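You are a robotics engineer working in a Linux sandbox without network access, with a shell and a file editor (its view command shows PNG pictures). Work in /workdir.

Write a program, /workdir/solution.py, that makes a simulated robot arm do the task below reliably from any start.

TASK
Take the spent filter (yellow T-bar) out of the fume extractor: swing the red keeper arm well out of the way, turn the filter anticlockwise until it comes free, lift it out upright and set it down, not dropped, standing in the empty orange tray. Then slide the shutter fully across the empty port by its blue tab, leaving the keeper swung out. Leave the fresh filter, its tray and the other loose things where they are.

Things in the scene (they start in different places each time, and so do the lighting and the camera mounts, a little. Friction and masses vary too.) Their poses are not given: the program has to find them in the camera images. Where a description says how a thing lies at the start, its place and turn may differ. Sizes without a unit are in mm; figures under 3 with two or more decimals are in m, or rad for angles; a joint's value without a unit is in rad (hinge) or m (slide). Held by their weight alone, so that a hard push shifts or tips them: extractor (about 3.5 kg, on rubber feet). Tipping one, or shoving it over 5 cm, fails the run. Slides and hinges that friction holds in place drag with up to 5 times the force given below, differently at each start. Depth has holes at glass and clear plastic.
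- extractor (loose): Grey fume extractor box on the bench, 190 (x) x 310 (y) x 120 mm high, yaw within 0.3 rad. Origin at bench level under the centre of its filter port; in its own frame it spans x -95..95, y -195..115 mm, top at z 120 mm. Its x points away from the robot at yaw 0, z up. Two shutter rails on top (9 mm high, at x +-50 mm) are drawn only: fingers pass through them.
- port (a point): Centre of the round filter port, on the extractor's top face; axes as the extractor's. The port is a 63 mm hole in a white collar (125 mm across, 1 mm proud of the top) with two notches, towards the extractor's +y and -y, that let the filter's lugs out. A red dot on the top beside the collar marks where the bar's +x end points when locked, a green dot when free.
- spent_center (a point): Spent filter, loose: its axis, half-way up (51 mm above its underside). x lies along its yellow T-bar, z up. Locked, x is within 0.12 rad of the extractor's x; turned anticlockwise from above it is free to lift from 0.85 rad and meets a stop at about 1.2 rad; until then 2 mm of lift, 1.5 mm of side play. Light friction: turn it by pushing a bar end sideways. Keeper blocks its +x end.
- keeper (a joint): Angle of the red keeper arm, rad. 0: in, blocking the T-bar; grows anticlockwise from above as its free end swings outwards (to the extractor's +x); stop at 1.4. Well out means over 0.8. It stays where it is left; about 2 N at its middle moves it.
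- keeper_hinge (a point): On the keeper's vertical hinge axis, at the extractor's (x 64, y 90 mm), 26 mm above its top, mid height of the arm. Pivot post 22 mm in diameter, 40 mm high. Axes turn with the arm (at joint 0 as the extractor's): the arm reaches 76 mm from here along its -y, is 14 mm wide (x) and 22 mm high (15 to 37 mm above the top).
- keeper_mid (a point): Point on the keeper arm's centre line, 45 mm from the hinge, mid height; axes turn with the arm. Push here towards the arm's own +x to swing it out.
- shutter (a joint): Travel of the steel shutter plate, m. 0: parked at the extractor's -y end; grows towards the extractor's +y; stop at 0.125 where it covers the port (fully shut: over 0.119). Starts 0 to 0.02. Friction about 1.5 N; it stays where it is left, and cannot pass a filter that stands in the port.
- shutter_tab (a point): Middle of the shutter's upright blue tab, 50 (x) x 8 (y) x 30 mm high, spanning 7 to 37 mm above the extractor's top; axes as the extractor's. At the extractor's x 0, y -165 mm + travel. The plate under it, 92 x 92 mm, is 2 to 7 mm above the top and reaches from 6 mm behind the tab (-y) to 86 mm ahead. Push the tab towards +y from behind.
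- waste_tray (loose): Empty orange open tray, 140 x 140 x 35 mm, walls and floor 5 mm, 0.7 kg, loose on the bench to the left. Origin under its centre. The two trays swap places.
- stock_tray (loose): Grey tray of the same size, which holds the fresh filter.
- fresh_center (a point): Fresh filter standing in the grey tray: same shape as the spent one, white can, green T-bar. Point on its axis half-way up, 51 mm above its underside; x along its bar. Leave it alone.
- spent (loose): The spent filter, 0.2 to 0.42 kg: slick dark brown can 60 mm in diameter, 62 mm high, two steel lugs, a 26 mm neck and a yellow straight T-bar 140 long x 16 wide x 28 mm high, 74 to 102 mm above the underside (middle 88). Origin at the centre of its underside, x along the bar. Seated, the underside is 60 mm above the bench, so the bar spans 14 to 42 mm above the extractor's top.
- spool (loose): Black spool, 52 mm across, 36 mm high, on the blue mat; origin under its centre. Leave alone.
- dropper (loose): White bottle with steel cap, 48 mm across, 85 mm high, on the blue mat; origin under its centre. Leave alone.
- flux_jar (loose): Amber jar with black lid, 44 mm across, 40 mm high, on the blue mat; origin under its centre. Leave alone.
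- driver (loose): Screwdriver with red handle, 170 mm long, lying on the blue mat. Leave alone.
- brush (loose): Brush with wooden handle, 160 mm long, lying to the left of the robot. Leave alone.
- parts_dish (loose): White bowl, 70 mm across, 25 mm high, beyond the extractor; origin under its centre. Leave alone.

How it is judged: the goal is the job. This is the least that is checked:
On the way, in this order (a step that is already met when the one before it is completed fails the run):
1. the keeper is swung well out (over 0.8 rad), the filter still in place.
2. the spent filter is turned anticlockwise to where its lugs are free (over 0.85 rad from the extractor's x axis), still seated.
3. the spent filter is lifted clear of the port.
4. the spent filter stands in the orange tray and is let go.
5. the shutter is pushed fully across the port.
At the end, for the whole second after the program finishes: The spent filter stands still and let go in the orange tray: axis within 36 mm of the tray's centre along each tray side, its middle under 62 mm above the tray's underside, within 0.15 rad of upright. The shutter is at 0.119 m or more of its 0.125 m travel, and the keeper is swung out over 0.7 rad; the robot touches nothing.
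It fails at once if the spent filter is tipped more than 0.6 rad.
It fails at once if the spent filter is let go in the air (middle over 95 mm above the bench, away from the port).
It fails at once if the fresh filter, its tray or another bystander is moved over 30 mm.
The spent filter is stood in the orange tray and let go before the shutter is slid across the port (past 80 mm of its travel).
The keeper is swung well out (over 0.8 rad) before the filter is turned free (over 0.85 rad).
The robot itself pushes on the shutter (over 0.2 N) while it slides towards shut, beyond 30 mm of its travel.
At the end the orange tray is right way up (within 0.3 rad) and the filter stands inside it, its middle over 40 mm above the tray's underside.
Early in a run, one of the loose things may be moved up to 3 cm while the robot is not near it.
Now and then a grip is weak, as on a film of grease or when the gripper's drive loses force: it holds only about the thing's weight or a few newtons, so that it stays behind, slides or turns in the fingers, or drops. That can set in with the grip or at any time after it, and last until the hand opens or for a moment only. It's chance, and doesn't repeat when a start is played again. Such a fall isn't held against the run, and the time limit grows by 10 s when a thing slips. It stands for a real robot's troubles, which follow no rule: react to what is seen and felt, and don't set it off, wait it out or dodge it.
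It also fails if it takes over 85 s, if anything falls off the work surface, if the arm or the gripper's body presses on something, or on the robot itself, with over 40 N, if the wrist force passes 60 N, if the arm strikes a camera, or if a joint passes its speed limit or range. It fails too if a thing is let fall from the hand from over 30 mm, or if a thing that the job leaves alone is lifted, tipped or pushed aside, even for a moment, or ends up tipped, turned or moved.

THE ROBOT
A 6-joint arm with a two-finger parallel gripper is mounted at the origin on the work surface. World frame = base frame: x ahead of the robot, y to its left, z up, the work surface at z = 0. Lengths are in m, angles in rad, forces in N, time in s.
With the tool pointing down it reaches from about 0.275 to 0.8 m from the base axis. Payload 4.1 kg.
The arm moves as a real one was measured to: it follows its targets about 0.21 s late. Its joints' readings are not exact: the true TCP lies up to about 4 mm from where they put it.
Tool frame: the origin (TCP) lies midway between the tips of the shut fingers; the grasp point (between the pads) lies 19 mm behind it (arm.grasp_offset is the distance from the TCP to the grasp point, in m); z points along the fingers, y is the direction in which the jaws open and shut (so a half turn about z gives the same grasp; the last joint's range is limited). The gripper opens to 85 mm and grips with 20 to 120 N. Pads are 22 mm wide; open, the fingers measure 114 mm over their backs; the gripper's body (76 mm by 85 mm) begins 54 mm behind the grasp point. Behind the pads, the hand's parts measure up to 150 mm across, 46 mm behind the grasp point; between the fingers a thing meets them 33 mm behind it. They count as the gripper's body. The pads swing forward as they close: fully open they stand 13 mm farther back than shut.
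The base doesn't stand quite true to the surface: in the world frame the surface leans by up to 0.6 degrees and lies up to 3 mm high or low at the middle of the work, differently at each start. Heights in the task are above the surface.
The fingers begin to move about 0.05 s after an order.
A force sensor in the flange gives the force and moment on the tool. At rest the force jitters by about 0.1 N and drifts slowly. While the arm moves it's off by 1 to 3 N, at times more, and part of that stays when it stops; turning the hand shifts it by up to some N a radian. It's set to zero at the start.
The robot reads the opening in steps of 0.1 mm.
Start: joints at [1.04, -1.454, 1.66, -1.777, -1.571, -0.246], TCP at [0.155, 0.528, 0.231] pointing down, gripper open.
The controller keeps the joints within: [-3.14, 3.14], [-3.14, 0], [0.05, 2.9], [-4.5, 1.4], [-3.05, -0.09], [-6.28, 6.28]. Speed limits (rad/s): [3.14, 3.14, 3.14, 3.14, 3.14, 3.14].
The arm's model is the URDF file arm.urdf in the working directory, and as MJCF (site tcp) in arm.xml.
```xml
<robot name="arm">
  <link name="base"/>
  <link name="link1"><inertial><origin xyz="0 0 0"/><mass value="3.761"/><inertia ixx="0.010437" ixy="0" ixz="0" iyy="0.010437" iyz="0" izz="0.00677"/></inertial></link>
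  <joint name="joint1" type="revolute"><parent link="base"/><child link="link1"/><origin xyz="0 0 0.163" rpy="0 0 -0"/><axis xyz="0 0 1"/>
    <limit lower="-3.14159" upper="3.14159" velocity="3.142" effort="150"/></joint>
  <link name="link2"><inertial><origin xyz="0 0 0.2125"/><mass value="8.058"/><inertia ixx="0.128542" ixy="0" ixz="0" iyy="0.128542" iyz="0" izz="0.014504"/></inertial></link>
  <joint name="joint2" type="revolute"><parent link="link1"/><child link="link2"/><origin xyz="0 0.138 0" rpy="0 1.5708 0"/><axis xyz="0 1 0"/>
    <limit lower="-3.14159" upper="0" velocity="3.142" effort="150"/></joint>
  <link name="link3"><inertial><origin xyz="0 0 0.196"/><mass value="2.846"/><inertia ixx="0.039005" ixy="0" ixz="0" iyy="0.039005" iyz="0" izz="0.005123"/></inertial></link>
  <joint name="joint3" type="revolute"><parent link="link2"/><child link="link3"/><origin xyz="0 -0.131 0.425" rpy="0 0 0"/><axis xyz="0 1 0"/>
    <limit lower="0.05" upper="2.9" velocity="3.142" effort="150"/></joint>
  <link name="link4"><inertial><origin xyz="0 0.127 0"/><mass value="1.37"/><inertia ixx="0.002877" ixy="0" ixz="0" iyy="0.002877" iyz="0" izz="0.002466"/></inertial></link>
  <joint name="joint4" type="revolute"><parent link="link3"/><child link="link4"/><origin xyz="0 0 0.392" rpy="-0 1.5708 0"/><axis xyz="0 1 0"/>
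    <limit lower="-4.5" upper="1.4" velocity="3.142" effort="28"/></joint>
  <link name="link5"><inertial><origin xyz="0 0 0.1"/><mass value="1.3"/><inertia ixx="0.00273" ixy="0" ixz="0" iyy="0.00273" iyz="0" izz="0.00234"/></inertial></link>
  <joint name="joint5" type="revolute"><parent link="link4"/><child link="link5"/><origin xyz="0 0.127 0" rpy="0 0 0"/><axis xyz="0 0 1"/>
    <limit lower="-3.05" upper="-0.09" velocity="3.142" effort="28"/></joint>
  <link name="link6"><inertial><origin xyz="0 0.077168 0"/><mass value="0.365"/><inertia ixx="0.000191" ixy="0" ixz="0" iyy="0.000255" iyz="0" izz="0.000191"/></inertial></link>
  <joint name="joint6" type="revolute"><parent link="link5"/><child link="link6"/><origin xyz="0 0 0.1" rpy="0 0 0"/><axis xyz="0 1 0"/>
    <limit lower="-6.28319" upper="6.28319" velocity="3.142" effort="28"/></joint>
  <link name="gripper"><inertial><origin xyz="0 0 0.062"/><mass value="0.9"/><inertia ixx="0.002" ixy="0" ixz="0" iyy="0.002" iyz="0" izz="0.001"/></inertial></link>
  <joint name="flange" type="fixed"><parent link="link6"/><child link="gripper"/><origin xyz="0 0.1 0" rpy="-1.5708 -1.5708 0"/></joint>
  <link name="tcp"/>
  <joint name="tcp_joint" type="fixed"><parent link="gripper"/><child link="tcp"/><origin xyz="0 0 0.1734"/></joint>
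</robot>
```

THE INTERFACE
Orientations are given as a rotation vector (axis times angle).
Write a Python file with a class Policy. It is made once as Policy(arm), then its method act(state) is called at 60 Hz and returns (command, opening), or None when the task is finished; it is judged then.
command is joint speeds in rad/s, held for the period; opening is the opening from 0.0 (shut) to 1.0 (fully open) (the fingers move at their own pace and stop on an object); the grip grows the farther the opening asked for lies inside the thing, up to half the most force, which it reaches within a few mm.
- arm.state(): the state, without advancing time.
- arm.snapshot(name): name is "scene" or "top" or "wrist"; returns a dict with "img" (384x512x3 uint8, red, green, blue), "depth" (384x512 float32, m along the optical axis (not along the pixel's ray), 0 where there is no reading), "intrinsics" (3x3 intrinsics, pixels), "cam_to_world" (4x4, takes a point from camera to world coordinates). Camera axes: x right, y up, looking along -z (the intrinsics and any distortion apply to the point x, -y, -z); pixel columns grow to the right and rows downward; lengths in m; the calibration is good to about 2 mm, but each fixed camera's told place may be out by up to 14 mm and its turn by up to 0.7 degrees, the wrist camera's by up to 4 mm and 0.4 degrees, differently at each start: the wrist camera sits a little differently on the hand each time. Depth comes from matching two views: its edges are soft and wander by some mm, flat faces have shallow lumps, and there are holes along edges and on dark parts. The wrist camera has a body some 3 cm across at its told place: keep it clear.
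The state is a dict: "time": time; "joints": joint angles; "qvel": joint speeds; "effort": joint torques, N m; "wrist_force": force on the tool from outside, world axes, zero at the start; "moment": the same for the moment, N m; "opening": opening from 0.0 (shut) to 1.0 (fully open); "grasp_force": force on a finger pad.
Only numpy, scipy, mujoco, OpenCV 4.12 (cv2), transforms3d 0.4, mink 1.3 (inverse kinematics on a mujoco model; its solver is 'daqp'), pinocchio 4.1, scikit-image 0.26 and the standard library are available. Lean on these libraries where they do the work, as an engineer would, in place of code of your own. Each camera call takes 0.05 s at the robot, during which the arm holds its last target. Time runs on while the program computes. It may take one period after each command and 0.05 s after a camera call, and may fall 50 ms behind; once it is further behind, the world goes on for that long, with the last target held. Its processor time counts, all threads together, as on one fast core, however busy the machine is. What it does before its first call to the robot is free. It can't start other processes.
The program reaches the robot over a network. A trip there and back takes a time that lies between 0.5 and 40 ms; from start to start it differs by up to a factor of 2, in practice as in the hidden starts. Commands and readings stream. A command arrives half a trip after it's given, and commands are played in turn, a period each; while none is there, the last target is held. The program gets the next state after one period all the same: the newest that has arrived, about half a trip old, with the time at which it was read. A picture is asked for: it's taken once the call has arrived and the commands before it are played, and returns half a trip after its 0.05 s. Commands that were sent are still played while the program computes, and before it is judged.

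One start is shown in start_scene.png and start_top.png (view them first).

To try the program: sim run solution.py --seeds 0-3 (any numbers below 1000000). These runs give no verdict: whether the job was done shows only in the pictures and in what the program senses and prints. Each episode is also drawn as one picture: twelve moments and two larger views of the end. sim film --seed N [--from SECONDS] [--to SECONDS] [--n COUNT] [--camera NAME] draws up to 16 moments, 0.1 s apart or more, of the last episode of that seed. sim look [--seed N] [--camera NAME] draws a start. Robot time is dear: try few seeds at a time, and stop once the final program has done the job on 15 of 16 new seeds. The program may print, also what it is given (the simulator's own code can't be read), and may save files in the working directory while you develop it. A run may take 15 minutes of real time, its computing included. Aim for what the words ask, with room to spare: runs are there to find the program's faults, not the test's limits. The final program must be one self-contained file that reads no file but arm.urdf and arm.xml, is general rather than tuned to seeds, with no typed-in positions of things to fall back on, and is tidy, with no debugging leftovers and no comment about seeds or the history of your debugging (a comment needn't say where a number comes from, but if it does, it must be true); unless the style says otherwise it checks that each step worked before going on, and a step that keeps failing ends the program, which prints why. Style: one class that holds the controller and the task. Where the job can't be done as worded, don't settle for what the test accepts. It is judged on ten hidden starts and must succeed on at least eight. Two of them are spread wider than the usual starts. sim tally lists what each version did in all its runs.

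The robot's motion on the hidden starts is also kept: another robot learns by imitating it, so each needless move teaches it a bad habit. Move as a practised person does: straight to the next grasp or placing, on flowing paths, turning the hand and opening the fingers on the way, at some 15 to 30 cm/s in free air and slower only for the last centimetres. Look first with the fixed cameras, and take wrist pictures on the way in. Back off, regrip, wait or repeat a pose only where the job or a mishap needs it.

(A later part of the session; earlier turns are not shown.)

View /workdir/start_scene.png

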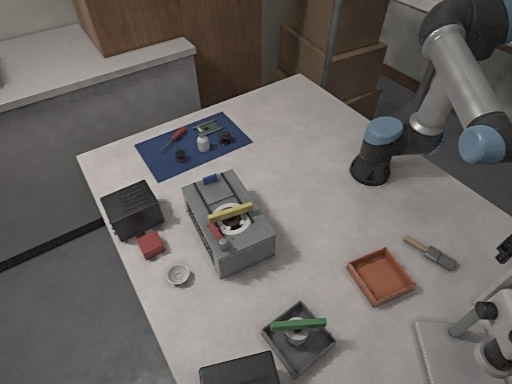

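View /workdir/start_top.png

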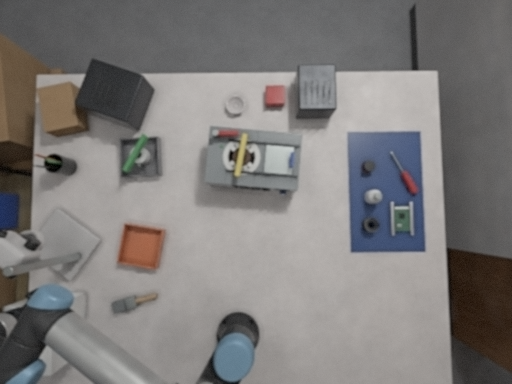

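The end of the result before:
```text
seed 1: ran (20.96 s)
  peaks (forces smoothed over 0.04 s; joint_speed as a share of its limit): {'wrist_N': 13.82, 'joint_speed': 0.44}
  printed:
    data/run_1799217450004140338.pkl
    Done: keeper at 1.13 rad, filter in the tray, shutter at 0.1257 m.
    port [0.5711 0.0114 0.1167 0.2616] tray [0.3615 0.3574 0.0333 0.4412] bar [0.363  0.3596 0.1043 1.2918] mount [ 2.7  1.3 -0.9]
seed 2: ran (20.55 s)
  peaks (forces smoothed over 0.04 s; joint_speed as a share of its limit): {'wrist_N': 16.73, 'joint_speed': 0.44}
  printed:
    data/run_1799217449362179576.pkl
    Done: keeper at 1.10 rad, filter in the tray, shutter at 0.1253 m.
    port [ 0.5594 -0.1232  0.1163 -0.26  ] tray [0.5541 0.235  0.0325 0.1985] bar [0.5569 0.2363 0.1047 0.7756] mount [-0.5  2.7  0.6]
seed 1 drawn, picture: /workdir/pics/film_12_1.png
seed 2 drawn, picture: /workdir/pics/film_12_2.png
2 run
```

```bash
cd /workdir; python show.py data/run_1799217450004140338.pkl 6 2.5 30
```

View /workdir/pics/s.png

View /workdir/pics/film_12_1.png

```text
 2.56 [  12.0   70.3  135.5] [ -17.4  124.5  152.3]  0.06 [  -4.9    2.1   -1.1] -0.01 op  0.0 g  0.0 approach/go/until
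 2.66 [  17.2   65.0  121.1] [  -5.1  101.5  149.1]  0.01 [  -5.0    0.4    2.7] -0.02 op  0.0 g  0.0 approach/go/until
 2.76 [  20.6   63.0  106.6] [   5.2   83.8  140.5] -0.02 [  -6.4   -0.0    2.7] -0.01 op  0.0 g  0.0 approach/go/until
 2.86 [  24.1   61.1   92.1] [  12.4   72.9  128.5] -0.04 [  -4.8    0.8   -0.6] -0.01 op  0.0 g  0.0 approach/go/until
 3.05 [  27.5   58.8   77.9] [  21.3   63.6  102.4] -0.05 [  -6.1   -0.2   -1.2] -0.02 op  0.0 g  0.0 swing_keeper/go/until
 3.15 [  31.1   51.1   67.2] [  23.9   61.5   92.3] -0.05 [  -5.5    1.2    0.8] -0.02 op  0.0 g  0.0 swing_keeper/go/until
 3.25 [  34.5   39.8   59.3] [  26.4   59.2   83.2] -0.05 [  -5.0    2.2   -0.7] -0.01 op  0.0 g  0.0 swing_keeper/go/until
 3.35 [  35.7   36.0   47.0] [  29.5   53.6   73.8] -0.04 [  -7.2    0.7   -0.3] -0.02 op  0.0 g  0.0 swing_keeper/go/until
 3.45 [  35.7   36.0   32.1] [  32.5   45.8   64.5] -0.02 [  -5.7    1.2    1.2] -0.02 op  0.0 g  0.0 swing_keeper/go/until
 3.55 [  37.3   36.0   20.1] [  34.4   40.3   53.4] -0.01 [  -5.6    1.2   -0.2] -0.01 op  0.0 g  0.0 swing_keeper/go/until
 3.65 [  45.4   36.2   18.0] [  35.4   37.7   40.4] -0.00 [  -5.7    0.8   -1.4] -0.01 op  0.0 g  0.0 swing_keeper/go/until
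 3.75 [  54.4   36.4   18.0] [  37.4   36.8   29.1] -0.00 [  -4.5    0.7   -0.6] -0.01 op  0.0 g  0.0 swing_keeper/go/until
 3.85 [  63.4   36.7   18.0] [  42.5   36.5   22.8] -0.00 [  -5.5    1.2   -0.9] -0.01 op  0.0 g  0.0 swing_keeper/go/until
 3.95 [  72.4   36.9   18.0] [  49.8   36.4   20.0] -0.00 [ -10.5    0.4    0.3] -0.00 op -0.0 g  1.3 swing_keeper/go/until
 4.05 [  80.2   38.2   18.0] [  58.1   36.5   19.0] -0.00 [  -8.5    2.0    2.2]  0.01 op  0.0 g  1.3 swing_keeper/go/until
 4.15 [  88.1   42.0   18.0] [  66.6   36.8   18.4] -0.00 [  -8.4    1.1    1.2]  0.01 op  0.0 g  1.2 swing_keeper/go/until
 4.25 [  96.1   46.1   18.0] [  74.7   38.0   18.1] -0.00 [  -9.7    0.4    0.0]  0.04 op  0.0 g  1.4 swing_keeper/go/until
 4.35 [ 104.1   50.0   18.0] [  82.7   40.4   18.0] -0.00 [  -9.3    0.5    0.8]  0.04 op  0.0 g  1.3 swing_keeper/go/until
 4.45 [ 106.9   50.6   22.3] [  90.8   43.8   17.9] -0.00 [  -9.4   -0.1    0.6]  0.01 op -0.0 g  1.2 swing_keeper/go/until
 4.55 [ 103.6   46.5   35.0] [  98.3   47.2   18.2] -0.00 [  -6.9   -0.0   -0.2]  0.02 op -0.0 g  1.0 swing_keeper/go/until
 4.65 [ 100.0   42.1   48.9] [ 102.5   48.6   21.5]  0.00 [  -5.9   -1.3   -1.9] -0.01 op -0.0 g  0.9 swing_keeper/go/until
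 4.75 [  96.1   37.7   62.2] [ 103.0   47.2   30.0]  0.00 [  -4.6    1.3    0.0] -0.01 op  0.0 g  0.0 swing_keeper/until
 4.85 [  87.0   33.0   67.9] [ 101.2   44.0   41.6]  0.00 [  -4.6    1.0   -0.1] -0.02 op  0.0 g  0.0 swing_keeper/within/until
 4.95 [  73.1   27.7   68.0] [  97.7   40.0   53.6] -0.00 [  -5.9    0.2    0.0] -0.01 op  0.5 g  0.0 swing_keeper/within/until
 5.05 [  59.1   22.4   68.0] [  90.5   35.5   61.6] -0.00 [  -6.1    1.2    0.4] -0.01 op 14.4 g  0.0 swing_keeper/within/until
 5.15 [  45.0   17.1   68.0] [  79.8   30.5   65.4] -0.01 [  -5.2    0.5    0.9] -0.01 op 29.4 g  0.0 swing_keeper/within/until
 5.25 [  31.0   11.7   68.0] [  67.1   25.3   67.1] -0.01 [  -5.4    1.7   -1.5] -0.01 op 44.2 g  0.0 swing_keeper/within/until
 5.35 [  17.0    6.4   68.0] [  53.6   20.1   67.8] -0.02 [  -6.0   -0.2    0.1] -0.02 op 46.7 g  0.0 swing_keeper/within/until
 5.45 [   4.1    1.6   68.0] [  39.8   14.7   68.1] -0.02 [  -5.1    0.8   -0.5] -0.01 op 46.7 g  0.0 swing_keeper/within/until
 5.65 [  -0.3   -0.2   65.7] [  14.5    5.2   68.2] -0.03 [  -5.6    0.7   -1.0] -0.01 op 46.7 g  0.0 move_filter/grasp/go/until
 5.75 [  -1.4   -0.9   58.5] [   7.6    2.7   68.0] -0.04 [  -5.2    2.1   -0.1] -0.01 op 46.7 g  0.0 move_filter/grasp/go/until
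 5.85 [  -1.7   -1.2   51.0] [   3.2    0.9   66.0] -0.04 [  -5.9    1.1    0.4] -0.01 op 46.7 g  0.0 move_filter/grasp/go/until
 5.95 [  -1.7   -1.2   42.1] [   0.6   -0.2   61.3] -0.04 [  -6.5    1.5   -0.1] -0.01 op 46.7 g  0.0 move_filter/grasp/go/until
 6.05 [  -1.7   -1.2   33.1] [  -0.7   -0.8   54.8] -0.05 [  -5.4    0.4    1.1] -0.01 op 46.7 g  0.0 move_filter/grasp/go/until
 6.15 [  -1.7   -1.2   24.1] [  -1.2   -1.1   47.0] -0.05 [  -5.5    1.3    0.2] -0.01 op 46.7 g  0.0 move_filter/grasp/go/until
 6.25 [  -1.7   -1.2   18.5] [  -1.4   -1.2   38.4] -0.05 [  -5.6    1.9    1.1] -0.01 op 46.7 g  0.0 move_filter/grasp/within/until
 6.35 [  -1.7   -1.2   18.3] [  -1.6   -1.2   29.8] -0.05 [  -6.4    0.9   -0.8] -0.02 op 46.7 g  0.0 move_filter/grasp/within/until
 6.45 [  -1.7   -1.2   18.3] [  -1.7   -1.2   23.5] -0.05 [  -5.4    0.8   -0.6] -0.01 op 46.7 g  0.0 move_filter/grasp/until
 6.55 [  -1.7   -1.2   18.3] [  -1.7   -1.2   20.5] -0.05 [  -5.4    1.5    0.2] -0.02 op 46.2 g  0.0 move_filter/grasp/until
 6.65 [  -1.7   -1.2   18.3] [  -1.7   -1.2   19.2] -0.05 [  -5.6    1.0    0.1] -0.02 op 32.3 g  0.0 move_filter/grasp/until
 6.75 [  -1.7   -1.2   18.3] [  -1.7   -1.2   18.7] -0.05 [  -6.4    1.4    3.1]  0.02 op 17.3 g  2.0 move_filter/grasp/until
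 6.85 [  -1.7   -1.2   18.3] [  -1.6   -1.2   18.7] -0.05 [  -6.4    1.9    4.1] -0.03 op 14.8 g 60.3 move_filter/lift/until
 6.95 [  -1.7   -1.2   18.3] [  -1.6   -1.2   18.7] -0.05 [  -6.7    2.1    4.4] -0.04 op 14.8 g 60.3 move_filter/lift/until
 7.05 [  -1.7   -1.2   18.3] [  -1.6   -1.3   18.7] -0.04 [  -5.5    0.7    3.5] -0.04 op 14.8 g 60.3 move_filter/lift/until
 7.15 [  -1.7   -1.2   18.3] [  -1.5   -1.3   18.7]  0.01 [  -5.5    1.8    4.2] -0.05 op 14.8 g 60.3 move_filter/lift/until
 7.25 [  -1.7   -1.2   18.3] [  -1.5   -1.3   18.7]  0.09 [  -5.4    0.3    3.7] -0.03 op 14.8 g 60.3 move_filter/lift/until
 7.35 [  -1.7   -1.2   18.3] [  -1.5   -1.2   18.7]  0.20 [  -5.4    0.2    4.2] -0.03 op 14.8 g 60.3 move_filter/lift/until
 7.45 [  -1.7   -1.2   18.3] [  -1.4   -1.2   18.7]  0.33 [  -2.3    0.6    5.3] -0.03 op 14.8 g 60.4 move_filter/lift/until
 7.55 [  -1.7   -1.2   18.3] [  -1.4   -1.2   18.7]  0.46 [  -2.7   -0.3    4.4] -0.05 op 14.8 g 60.4 move_filter/lift/until
 7.65 [  -1.7   -1.2   18.3] [  -1.4   -1.2   18.7]  0.60 [  -1.8   -0.4    4.9] -0.04 op 14.8 g 60.4 move_filter/lift/until
 7.75 [  -1.7   -1.2   18.3] [  -1.4   -1.2   18.8]  0.74 [  -1.2   -0.8    6.3] -0.04 op 14.8 g 60.5 move_filter/lift/until
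 7.85 [  -1.7   -1.2   18.3] [  -1.3   -1.2   18.8]  0.86 [  -0.2    1.8    5.2] -0.03 op 14.8 g 60.5 move_filter/lift/until
 7.95 [  -1.7   -1.2   18.7] [  -1.3   -1.1   18.8]  0.95 [   1.8    0.8    6.1] -0.04 op 14.8 g 60.6 move_filter/lift/go/until
 8.05 [  -1.7   -1.2   22.0] [  -1.3   -1.1   18.8]  0.99 [   1.0    1.8    4.9] -0.03 op 14.8 g 60.5 move_filter/lift/go/until
 8.15 [  -1.7   -1.2   26.0] [  -1.6   -1.1   19.1]  1.01 [   1.6   -0.8   -2.6] -0.02 op 14.8 g 59.4 move_filter/lift/until
 8.25 [  -1.7   -1.2   34.9] [  -1.8   -1.3   20.7]  1.02 [   1.6   -1.3   -4.9]  0.00 op 14.8 g 59.1 move_filter/lift/until
 8.35 [  -1.7   -1.2   49.7] [  -1.8   -1.3   24.2]  1.03 [   2.1   -1.6   -5.4] -0.01 op 14.8 g 59.1 move_filter/lift/until
 8.45 [  -1.7   -1.2   64.7] [  -1.8   -1.3   31.4]  1.03 [   3.3   -1.4   -5.9] -0.01 op 14.8 g 59.1 move_filter/lift/until
 8.55 [  -1.7   -1.2   79.7] [  -1.7   -1.3   42.6]  1.03 [   1.6    0.1   -4.8]  0.01 op 14.8 g 59.2 move_filter/lift/until
 8.65 [  -1.7   -1.2   94.7] [  -1.6   -1.3   55.9]  1.03 [   0.8   -0.0   -4.8]  0.00 op 14.8 g 59.2 move_filter/lift/until
 8.75 [  -1.7   -1.1  109.7] [  -1.5   -1.3   70.3]  1.03 [   1.7   -0.5   -4.4] -0.00 op 14.8 g 59.2 move_filter/set_down/go/until
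 8.85 [  -2.9    2.8  124.6] [  -1.5   -1.3   85.0]  1.03 [   0.3   -0.7   -4.1] -0.00 op 14.8 g 59.2 move_filter/set_down/go/until
 8.95 [  -7.3   17.1  133.4] [  -1.6   -0.9   99.9]  1.03 [  -0.3   -0.1   -4.9]  0.01 op 14.8 g 59.2 move_filter/set_down/go/until
 9.05 [ -14.7   41.2  134.0] [  -2.6    2.4  114.2]  1.03 [   1.5   -1.5   -4.1] -0.01 op 14.8 g 59.2 move_filter/set_down/go/until
 9.15 [ -23.0   68.0  134.0] [  -5.7   12.7  124.7]  1.03 [   0.8   -1.4   -2.3] -0.01 op 14.8 g 59.2 move_filter/set_down/go/until
 9.25 [ -31.2   94.7  134.0] [ -11.2   31.0  129.9]  1.03 [   1.5   -0.8   -2.8] -0.01 op 14.8 g 59.2 move_filter/set_down/go/until
 9.35 [ -39.5  121.5  134.0] [ -18.1   54.1  132.2]  1.03 [  -0.7   -1.4   -3.6]  0.00 op 14.8 g 59.2 move_filter/set_down/go/until
 9.45 [ -47.7  148.2  134.0] [ -25.7   79.4  133.2]  1.03 [  -0.3    1.1   -4.1] -0.01 op 14.8 g 59.2 move_filter/set_down/go/until
 9.55 [ -55.9  175.0  134.0] [ -33.6  105.6  133.6]  1.03 [   1.1    0.7   -3.3] -0.00 op 14.8 g 59.2 move_filter/set_down/go/until
 9.65 [ -64.2  201.8  134.0] [ -41.7  132.1  133.7]  1.03 [   0.3   -1.2   -4.0] -0.01 op 14.8 g 59.2 move_filter/set_down/go/until
 9.75 [ -72.4  228.5  134.0] [ -49.9  158.8  133.8]  1.03 [   0.2    0.0   -2.7]  0.00 op 14.8 g 59.2 move_filter/set_down/go/until
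 9.85 [ -80.6  255.3  134.0] [ -58.1  185.5  133.8]  1.03 [   0.1   -0.6   -2.9] -0.01 op 14.8 g 59.2 move_filter/set_down/go/until
 9.95 [ -88.9  282.0  134.0] [ -66.3  212.2  133.7]  1.03 [   0.1   -0.1   -4.7] -0.01 op 14.8 g 59.2 move_filter/set_down/go/until
10.05 [ -97.1  308.8  134.0] [ -74.5  238.9  133.8]  1.03 [   2.4    0.0   -2.3] -0.01 op 14.8 g 59.2 move_filter/set_down/go/until
10.15 [-105.4  335.6  134.0] [ -82.7  265.6  133.7]  1.03 [   0.2   -0.6   -2.1] -0.01 op 14.8 g 59.2 move_filter/set_down/go/until
10.25 [-113.6  362.3  134.0] [ -91.0  292.3  133.7]  1.03 [   0.8   -0.4   -2.6]  0.00 op 14.8 g 59.2 move_filter/set_down/go/until
10.35 [-121.8  389.0  134.0] [ -99.2  319.0  133.7]  1.03 [   0.7   -1.2   -3.2] -0.01 op 14.8 g 59.2 move_filter/set_down/within/until
10.45 [-128.9  412.2  129.4] [-107.4  345.6  133.7]  1.03 [   0.2   -0.0   -1.9] -0.01 op 14.8 g 59.2 move_filter/set_down/within/until
10.55 [-132.9  425.1  115.6] [-115.5  372.0  133.4]  1.03 [  -0.3   -1.2   -4.3] -0.00 op 14.8 g 59.2 move_filter/set_down/within/until
10.74 [-133.0  426.4   99.0] [-127.9  410.6  123.1]  1.03 [  -0.1    1.6   -4.8] -0.01 op 14.8 g 59.2 move_filter/set_down/go/until
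10.84 [-128.5  418.0   81.4] [-130.9  419.6  116.4]  1.03 [  -0.8    1.8   -2.2] -0.01 op 14.8 g 59.2 move_filter/set_down/go/until
10.94 [-121.7  405.1   67.5] [-131.5  422.7  105.0]  1.03 [   0.1    2.3   -1.8] -0.01 op 14.8 g 59.2 move_filter/set_down/go/until
11.04 [-115.6  393.5   54.3] [-129.2  419.1   90.6]  1.03 [  -1.8    0.4   -2.7] -0.00 op 14.8 g 59.2 move_filter/set_down/go/until
11.14 [-113.0  388.7   38.4] [-124.4  410.5   76.3]  1.03 [   0.2    0.7   -4.4] -0.00 op 14.8 g 59.2 move_filter/set_down/go/until
11.24 [-112.9  388.5   18.9] [-119.1  400.8   62.3]  1.03 [   0.6    1.0   -3.1] -0.00 op 14.8 g 59.2 move_filter/set_down/go/until
11.34 [-112.9  388.5   -0.7] [-115.5  394.2   47.0]  1.03 [   0.5    1.2   -3.1]  0.00 op 14.8 g 59.2 move_filter/set_down/go/until
11.44 [-112.9  388.5  -15.5] [-113.7  390.9   29.4]  1.03 [  -0.4   -1.4   -4.2] -0.00 op 14.8 g 59.2 move_filter/set_down/go/until
11.54 [-112.9  388.5  -21.4] [-113.1  389.5   11.0]  1.03 [  -1.2   -0.3   -3.6]  0.01 op 14.8 g 59.2 move_filter/set_down/go/until
11.64 [-112.9  388.5  -25.4] [-113.0  388.9   -4.5]  1.03 [  -0.3   -0.7   -4.5] -0.00 op 14.8 g 59.2 move_filter/set_down/go/until
11.74 [-112.9  388.5  -29.4] [-113.1  388.6  -14.7]  1.03 [   0.5   -0.6   -3.9] -0.00 op 14.8 g 59.2 move_filter/set_down/go/until
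11.84 [-112.9  388.5  -32.5] [-113.1  388.5  -21.4]  1.03 [  -0.3   -0.5   -2.9] -0.01 op 14.8 g 59.2 move_filter/set_down/touch/until
11.94 [-112.9  388.5  -33.6] [-113.1  388.4  -26.4]  1.03 [   0.3   -0.4   -3.6]  0.00 op 14.8 g 59.2 move_filter/set_down/touch/until
12.04 [-112.9  388.5  -34.6] [-113.2  388.4  -30.1]  1.03 [   0.8   -0.3   -3.9] -0.01 op 14.8 g 59.2 move_filter/set_down/touch/until
12.14 [-112.9  388.5  -35.6] [-113.2  388.4  -32.4]  1.03 [   0.1    0.4   -4.0] -0.00 op 14.8 g 59.2 move_filter/set_down/touch/until
12.24 [-112.9  388.5  -36.6] [-113.2  388.4  -34.0]  1.03 [   0.1    0.2   -3.2]  0.00 op 14.8 g 59.2 move_filter/set_down/touch/until
12.34 [-113.0  388.4  -36.5] [-112.9  388.4  -34.9]  1.03 [  -1.3   -1.7    7.8]  0.04 op 14.8 g 60.9 move_filter/let_go/until
12.44 [-113.0  388.4  -34.8] [-112.5  388.6  -35.3]  1.03 [   0.2   -0.0    0.8]  0.00 op 17.2 g  0.0 move_filter/let_go/until
12.54 [-113.0  388.4  -34.6] [-113.0  388.4  -35.9]  1.03 [  -0.1    0.3    0.4]  0.00 op 31.8 g  0.0 move_filter/let_go/go/until
12.64 [-113.0  388.4  -29.0] [-113.0  388.4  -35.3]  1.03 [  -0.0    0.3    0.6]  0.00 op 45.9 g  0.0 move_filter/let_go/go/until
12.74 [-113.0  388.4  -12.0] [-113.1  388.4  -34.4]  1.03 [  -0.4   -0.1    0.4]  0.00 op 46.7 g  0.0 move_filter/let_go/go/until
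12.84 [-113.0  388.4   14.2] [-113.2  388.3  -29.9]  1.03 [   0.7    0.4   -0.9] -0.00 op 46.7 g  0.0 move_filter/let_go/go/until
12.94 [-113.0  388.4   42.0] [-113.1  388.4  -17.8]  1.03 [   1.4    0.5   -0.5] -0.00 op 46.7 g  0.0 move_filter/let_go/until
13.04 [-113.0  388.4   64.7] [-112.6  388.5    2.1]  1.03 [  -0.4    0.6    0.5]  0.00 op 46.7 g  0.0 move_filter/let_go/until
13.24 [-112.7  386.6   76.0] [-111.9  388.7   46.4]  1.03 [   1.6    0.2    1.3] -0.00 op 46.7 g  0.0 shut_port/go/until
13.34 [-110.6  375.8   77.8] [-112.4  388.5   59.0]  1.03 [   0.9   -0.2   -0.5] -0.00 op 34.8 g  0.0 shut_port/go/until
13.44 [-106.3  353.8   77.4] [-112.2  386.4   68.6]  1.03 [  -1.2    0.4   -0.1]  0.00 op 19.9 g  0.0 shut_port/go/until
13.54 [-101.0  326.6   76.9] [-110.8  378.5   73.8]  1.01 [  -0.7    1.6    0.5]  0.01 op  4.9 g  0.0 shut_port/go/until
13.64 [ -95.7  299.1   76.5] [-107.6  362.4   75.9]  0.98 [   0.2    1.0   -0.8]  0.00 op  0.0 g  0.0 shut_port/go/until
13.74 [ -90.3  271.6   76.0] [-103.0  340.2   76.6]  0.94 [   0.6   -0.6    1.1]  0.01 op  0.0 g  0.0 shut_port/go/until
13.84 [ -85.0  244.1   75.5] [ -97.8  315.0   76.5]  0.90 [   0.0   -0.1   -1.6]  0.01 op  0.0 g  0.0 shut_port/go/until
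13.94 [ -79.7  216.6   75.0] [ -92.5  288.4   76.2]  0.85 [  -1.0    0.9   -0.1]  0.01 op  0.0 g  0.0 shut_port/go/until
14.04 [ -74.3  189.2   74.6] [ -87.1  261.4   75.9]  0.81 [  -0.9   -1.1    1.4]  0.01 op  0.0 g  0.0 shut_port/go/until
14.14 [ -69.0  161.7   74.1] [ -81.8  234.1   75.4]  0.76 [  -1.2    0.2    0.6]  0.00 op  0.0 g  0.0 shut_port/go/until
14.24 [ -63.7  134.2   73.6] [ -76.5  206.7   74.9]  0.71 [  -2.1   -0.3    2.2]  0.01 op  0.0 g  0.0 shut_port/go/until
14.34 [ -58.3  106.7   73.2] [ -71.2  179.3   74.4]  0.66 [  -2.8    0.2    1.3]  0.01 op  0.0 g  0.0 shut_port/go/until
14.44 [ -53.0   79.2   72.7] [ -65.8  151.9   74.0]  0.61 [  -2.6    1.1   -1.3]  0.01 op  0.0 g  0.0 shut_port/go/until
14.54 [ -47.6   51.7   72.2] [ -60.5  124.5   73.5]  0.56 [  -2.4    0.9   -0.0]  0.01 op  0.0 g  0.0 shut_port/go/until
14.64 [ -42.3   24.3   71.7] [ -55.2   97.0   73.1]  0.51 [  -2.5    0.4    1.0]  0.02 op  0.0 g  0.0 shut_port/go/until
14.74 [ -37.0   -3.2   71.3] [ -49.9   69.6   72.6]  0.46 [  -3.6   -0.6    0.7]  0.01 op  0.0 g  0.0 shut_port/go/until
14.84 [ -31.6  -30.7   70.8] [ -44.5   42.1   72.2]  0.42 [  -3.1    0.6    1.2]  0.01 op  0.0 g  0.0 shut_port/go/until
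14.94 [ -26.3  -58.2   70.3] [ -39.2   14.7   71.8]  0.37 [  -4.9   -0.8   -1.0]  0.01 op  0.0 g  0.0 shut_port/go/until
15.04 [ -20.9  -85.7   69.9] [ -33.9  -12.8   71.4]  0.32 [  -3.8   -0.2    0.3]  0.01 op  0.0 g  0.0 shut_port/go/until
15.14 [ -15.6 -113.2   69.4] [ -28.6  -40.3   70.9]  0.27 [  -4.5   -0.5    0.5]  0.00 op  0.0 g  0.0 shut_port/go/until
15.24 [ -10.3 -140.6   68.9] [ -23.2  -67.8   70.5]  0.22 [  -4.4    0.2   -0.5]  0.00 op  0.0 g  0.0 shut_port/go/until
15.34 [  -5.1 -167.1   68.5] [ -17.9  -95.3   70.1]  0.17 [  -5.0   -0.4   -1.4] -0.00 op  0.0 g  0.0 shut_port/within/until
15.44 [  -1.5 -185.8   68.1] [ -12.6 -122.8   69.6]  0.12 [  -5.3   -0.2    1.3]  0.00 op  0.0 g  0.0 shut_port/within/until
15.63 [  -0.1 -193.2   65.0] [  -4.4 -167.4   68.6]  0.05 [  -5.9   -0.6   -0.5] -0.01 op  0.0 g  0.0 shut_port/go/until
15.73 [   0.0 -194.7   52.1] [  -2.4 -179.4   68.1]  0.02 [  -5.2    1.6   -0.8] -0.00 op  0.0 g  0.0 shut_port/go/until
15.83 [  -0.0 -195.7   37.1] [  -1.0 -187.3   65.1]  0.01 [  -5.5    0.2    0.7] -0.01 op  0.0 g  0.0 shut_port/go/until
15.93 [   0.0 -196.7   23.1] [  -0.4 -191.7   56.7]  0.00 [  -5.4    0.9    1.4] -0.01 op  0.0 g  0.0 shut_port/until
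16.03 [   0.0 -195.5   18.0] [  -0.0 -194.3   44.6]  0.00 [  -6.5    0.6    0.2] -0.01 op  0.0 g  0.0 shut_port/go/until
16.13 [   0.0 -187.4   18.0] [   0.0 -195.7   32.3]  0.00 [  -6.9    0.6   -1.1] -0.01 op  0.0 g  0.0 shut_port/go/until
16.23 [   0.0 -178.4   18.0] [  -0.1 -194.6   24.2]  0.00 [  -5.7    0.8   -0.5] -0.01 op  0.0 g  0.0 shut_port/go/until
16.33 [   0.0 -169.4   18.0] [  -0.1 -189.9   20.5] -0.00 [  -5.4    0.3    0.4] -0.02 op  0.0 g  0.0 shut_port/go/until
16.43 [   0.0 -160.4   18.0] [   0.0 -182.8   19.0] -0.00 [  -5.5    0.6    0.2] -0.02 op  0.0 g  0.0 shut_port/go/until
16.53 [   0.0 -151.4   18.0] [   0.0 -175.2   18.8] -0.00 [  -7.5   -4.5    3.2]  0.01 op -0.0 g  2.8 shut_port/go/until
16.63 [   0.0 -142.4   18.0] [   0.0 -166.7   18.7] -0.00 [  -7.8   -4.8    4.5]  0.02 op -0.0 g  2.8 shut_port/go/until
16.73 [   0.0 -133.4   18.0] [   0.0 -157.8   18.7] -0.00 [  -7.8   -4.3    4.8]  0.02 op -0.0 g  2.8 shut_port/go/until
16.83 [   0.0 -124.4   18.0] [   0.0 -148.9   18.6] -0.00 [  -8.0   -4.4    3.6]  0.03 op -0.0 g  2.8 shut_port/go/until
16.93 [   0.0 -115.4   18.0] [  -0.0 -139.9   18.6] -0.00 [  -8.0   -5.0    5.2]  0.03 op -0.0 g  2.8 shut_port/go/until
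17.03 [   0.0 -106.4   18.0] [  -0.0 -130.9   18.5] -0.00 [  -8.2   -5.2    4.4]  0.03 op -0.0 g  2.8 shut_port/go/until
17.13 [  -0.0  -97.4   18.0] [  -0.0 -121.9   18.5] -0.00 [  -9.2   -4.2    4.3]  0.03 op -0.0 g  2.8 shut_port/go/until
17.23 [   0.0  -88.4   18.0] [  -0.0 -112.9   18.5] -0.00 [  -9.0   -5.2    3.8]  0.03 op -0.0 g  2.8 shut_port/go/until
17.33 [   0.0  -79.4   18.0] [  -0.1 -103.9   18.4] -0.00 [ -10.0   -5.4    2.7]  0.04 op -0.0 g  2.8 shut_port/go/until
17.43 [  -0.0  -72.5   18.0] [  -0.1  -94.8   18.4] -0.00 [  -9.5   -5.0    3.4]  0.04 op -0.0 g  2.8 shut_port/go/until
17.53 [  -0.0  -68.5   18.0] [  -0.1  -86.0   18.4] -0.00 [  -8.4   -4.2    3.4]  0.04 op -0.0 g  2.7 shut_port/go/until
17.63 [   0.0  -64.5   18.0] [  -0.1  -78.6   18.4] -0.00 [  -9.8   -4.6    3.4]  0.04 op -0.0 g  2.7 shut_port/go/until
17.73 [  -0.0  -61.5   18.0] [  -0.1  -73.0   18.4] -0.00 [  -8.5   -4.1    4.0]  0.04 op -0.0 g  2.7 shut_port/touch/until
17.83 [  -0.0  -60.4   18.0] [  -0.1  -68.3   18.4] -0.00 [  -9.1   -4.1    4.1]  0.04 op -0.0 g  2.7 shut_port/touch/until
17.93 [   0.0  -59.4   18.0] [  -0.1  -64.9   18.4] -0.00 [  -8.9   -3.8    3.8]  0.04 op -0.0 g  2.7 shut_port/touch/until
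18.03 [   0.0  -58.4   18.0] [  -0.1  -62.7   18.4] -0.00 [  -9.3   -4.5    4.1]  0.04 op -0.0 g  2.7 shut_port/touch/until
18.13 [  -0.0  -57.4   18.0] [  -0.1  -61.1   18.4] -0.00 [  -9.2   -4.5    4.1]  0.04 op -0.0 g  2.7 shut_port/touch/until
18.23 [  -0.0  -56.4   18.0] [  -0.1  -59.9   18.4] -0.00 [  -9.4   -4.9    4.3]  0.04 op -0.0 g  2.7 shut_port/touch/until
18.33 [  -0.0  -55.4   18.0] [  -0.1  -58.9   18.4] -0.00 [  -8.8   -5.1    3.8]  0.03 op -0.0 g  2.7 shut_port/touch/until
18.43 [  -0.0  -54.4   18.0] [  -0.1  -57.8   18.4] -0.00 [  -9.5   -4.9    3.9]  0.03 op -0.0 g  2.7 shut_port/touch/until
18.53 [  -0.0  -53.8   18.0] [  -0.2  -57.3   18.5] -0.00 [  -9.0  -11.7    3.2]  0.02 op -0.0 g  6.2 shut_port/go/until
18.63 [  -0.2  -59.6   18.5] [  -0.1  -56.5   18.5] -0.00 [  -6.8  -10.8    2.0]  0.00 op -0.0 g  5.8 shut_port/go/until
18.73 [  -0.2  -64.4   18.9] [  -0.1  -56.5   18.5] -0.00 [  -6.5   -5.2    1.2]  0.00 op -0.0 g  2.6 shut_port/go/until
18.83 [  -0.1  -66.2   27.0] [  -0.1  -58.2   18.4] -0.00 [  -5.9    1.4    0.3] -0.01 op -0.0 g  0.0 shut_port/go/until
18.93 [  -0.1  -67.6   41.8] [  -0.2  -61.6   19.4] -0.00 [  -5.6    0.4   -0.1] -0.02 op  0.0 g  0.0 shut_port/go/until
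19.03 [  -0.1  -69.1   56.7] [  -0.2  -64.2   24.9] -0.00 [  -6.2    0.9   -0.5] -0.02 op  0.0 g  0.0 shut_port/go/until
19.13 [  -0.1  -70.6   71.6] [  -0.1  -66.4   35.4] -0.00 [  -6.1   -0.2   -1.0] -0.01 op  0.0 g  0.0 shut_port/go/until
19.23 [  -0.0  -72.1   86.5] [   0.1  -68.2   48.4] -0.00 [  -4.7   -0.3   -0.5] -0.02 op  0.0 g  0.0 shut_port/go/until
19.33 [  -0.0  -73.3   98.1] [   0.2  -69.8   62.6] -0.00 [  -6.0    0.3    0.0] -0.01 op  0.0 g  0.0 shut_port/within/until
19.43 [   0.0  -73.5  100.0] [   0.3  -71.3   77.0] -0.00 [  -5.4    0.7    0.2] -0.02 op  0.0 g  0.0 shut_port/within/until
19.53 [   0.0  -73.5  100.0] [   0.3  -72.6   88.8] -0.00 [  -5.5   -0.1    0.2] -0.02 op  0.0 g  0.0 shut_port/within/until
cpu [(0.0, 0.232), (2.9, 0.095), (5.5, 0.065), (10.6, 0.051), (13.1, 0.051), (15.5, 0.037), (19.6, 0.041)]
0.00 (0.14, 0.016, 0.028) [   2.0   19.6   39.7] -0.051
0.00 (0.14, 0.14, 0.035) [-133.8  428.0  -87.3] -1.394
2.92 (0.14, 0.016, 0.028) [   0.0    0.0   42.0] -0.039
2.92 (0.065, 0.014, 0.022) [  66.5   47.1   37.0] -1.522
5.47 (0.14, 0.016, 0.028) [  -1.7   -1.2   41.3] -0.047
5.47 (0.065, 0.014, 0.022) [ 103.1   71.6   37.0] -0.439
10.57 (0.14, 0.14, 0.035) [-112.9  388.5  -85.0] 0.180
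13.06 (0.14, 0.016, 0.028) [-110.9  390.1  -12.3] 1.030
15.46 (0.05, 0.008, 0.03) [  -0.5 -164.6   37.0] 0.064
19.55 (0.05, 0.008, 0.03) [   4.0  -39.3   37.0] -0.034
```

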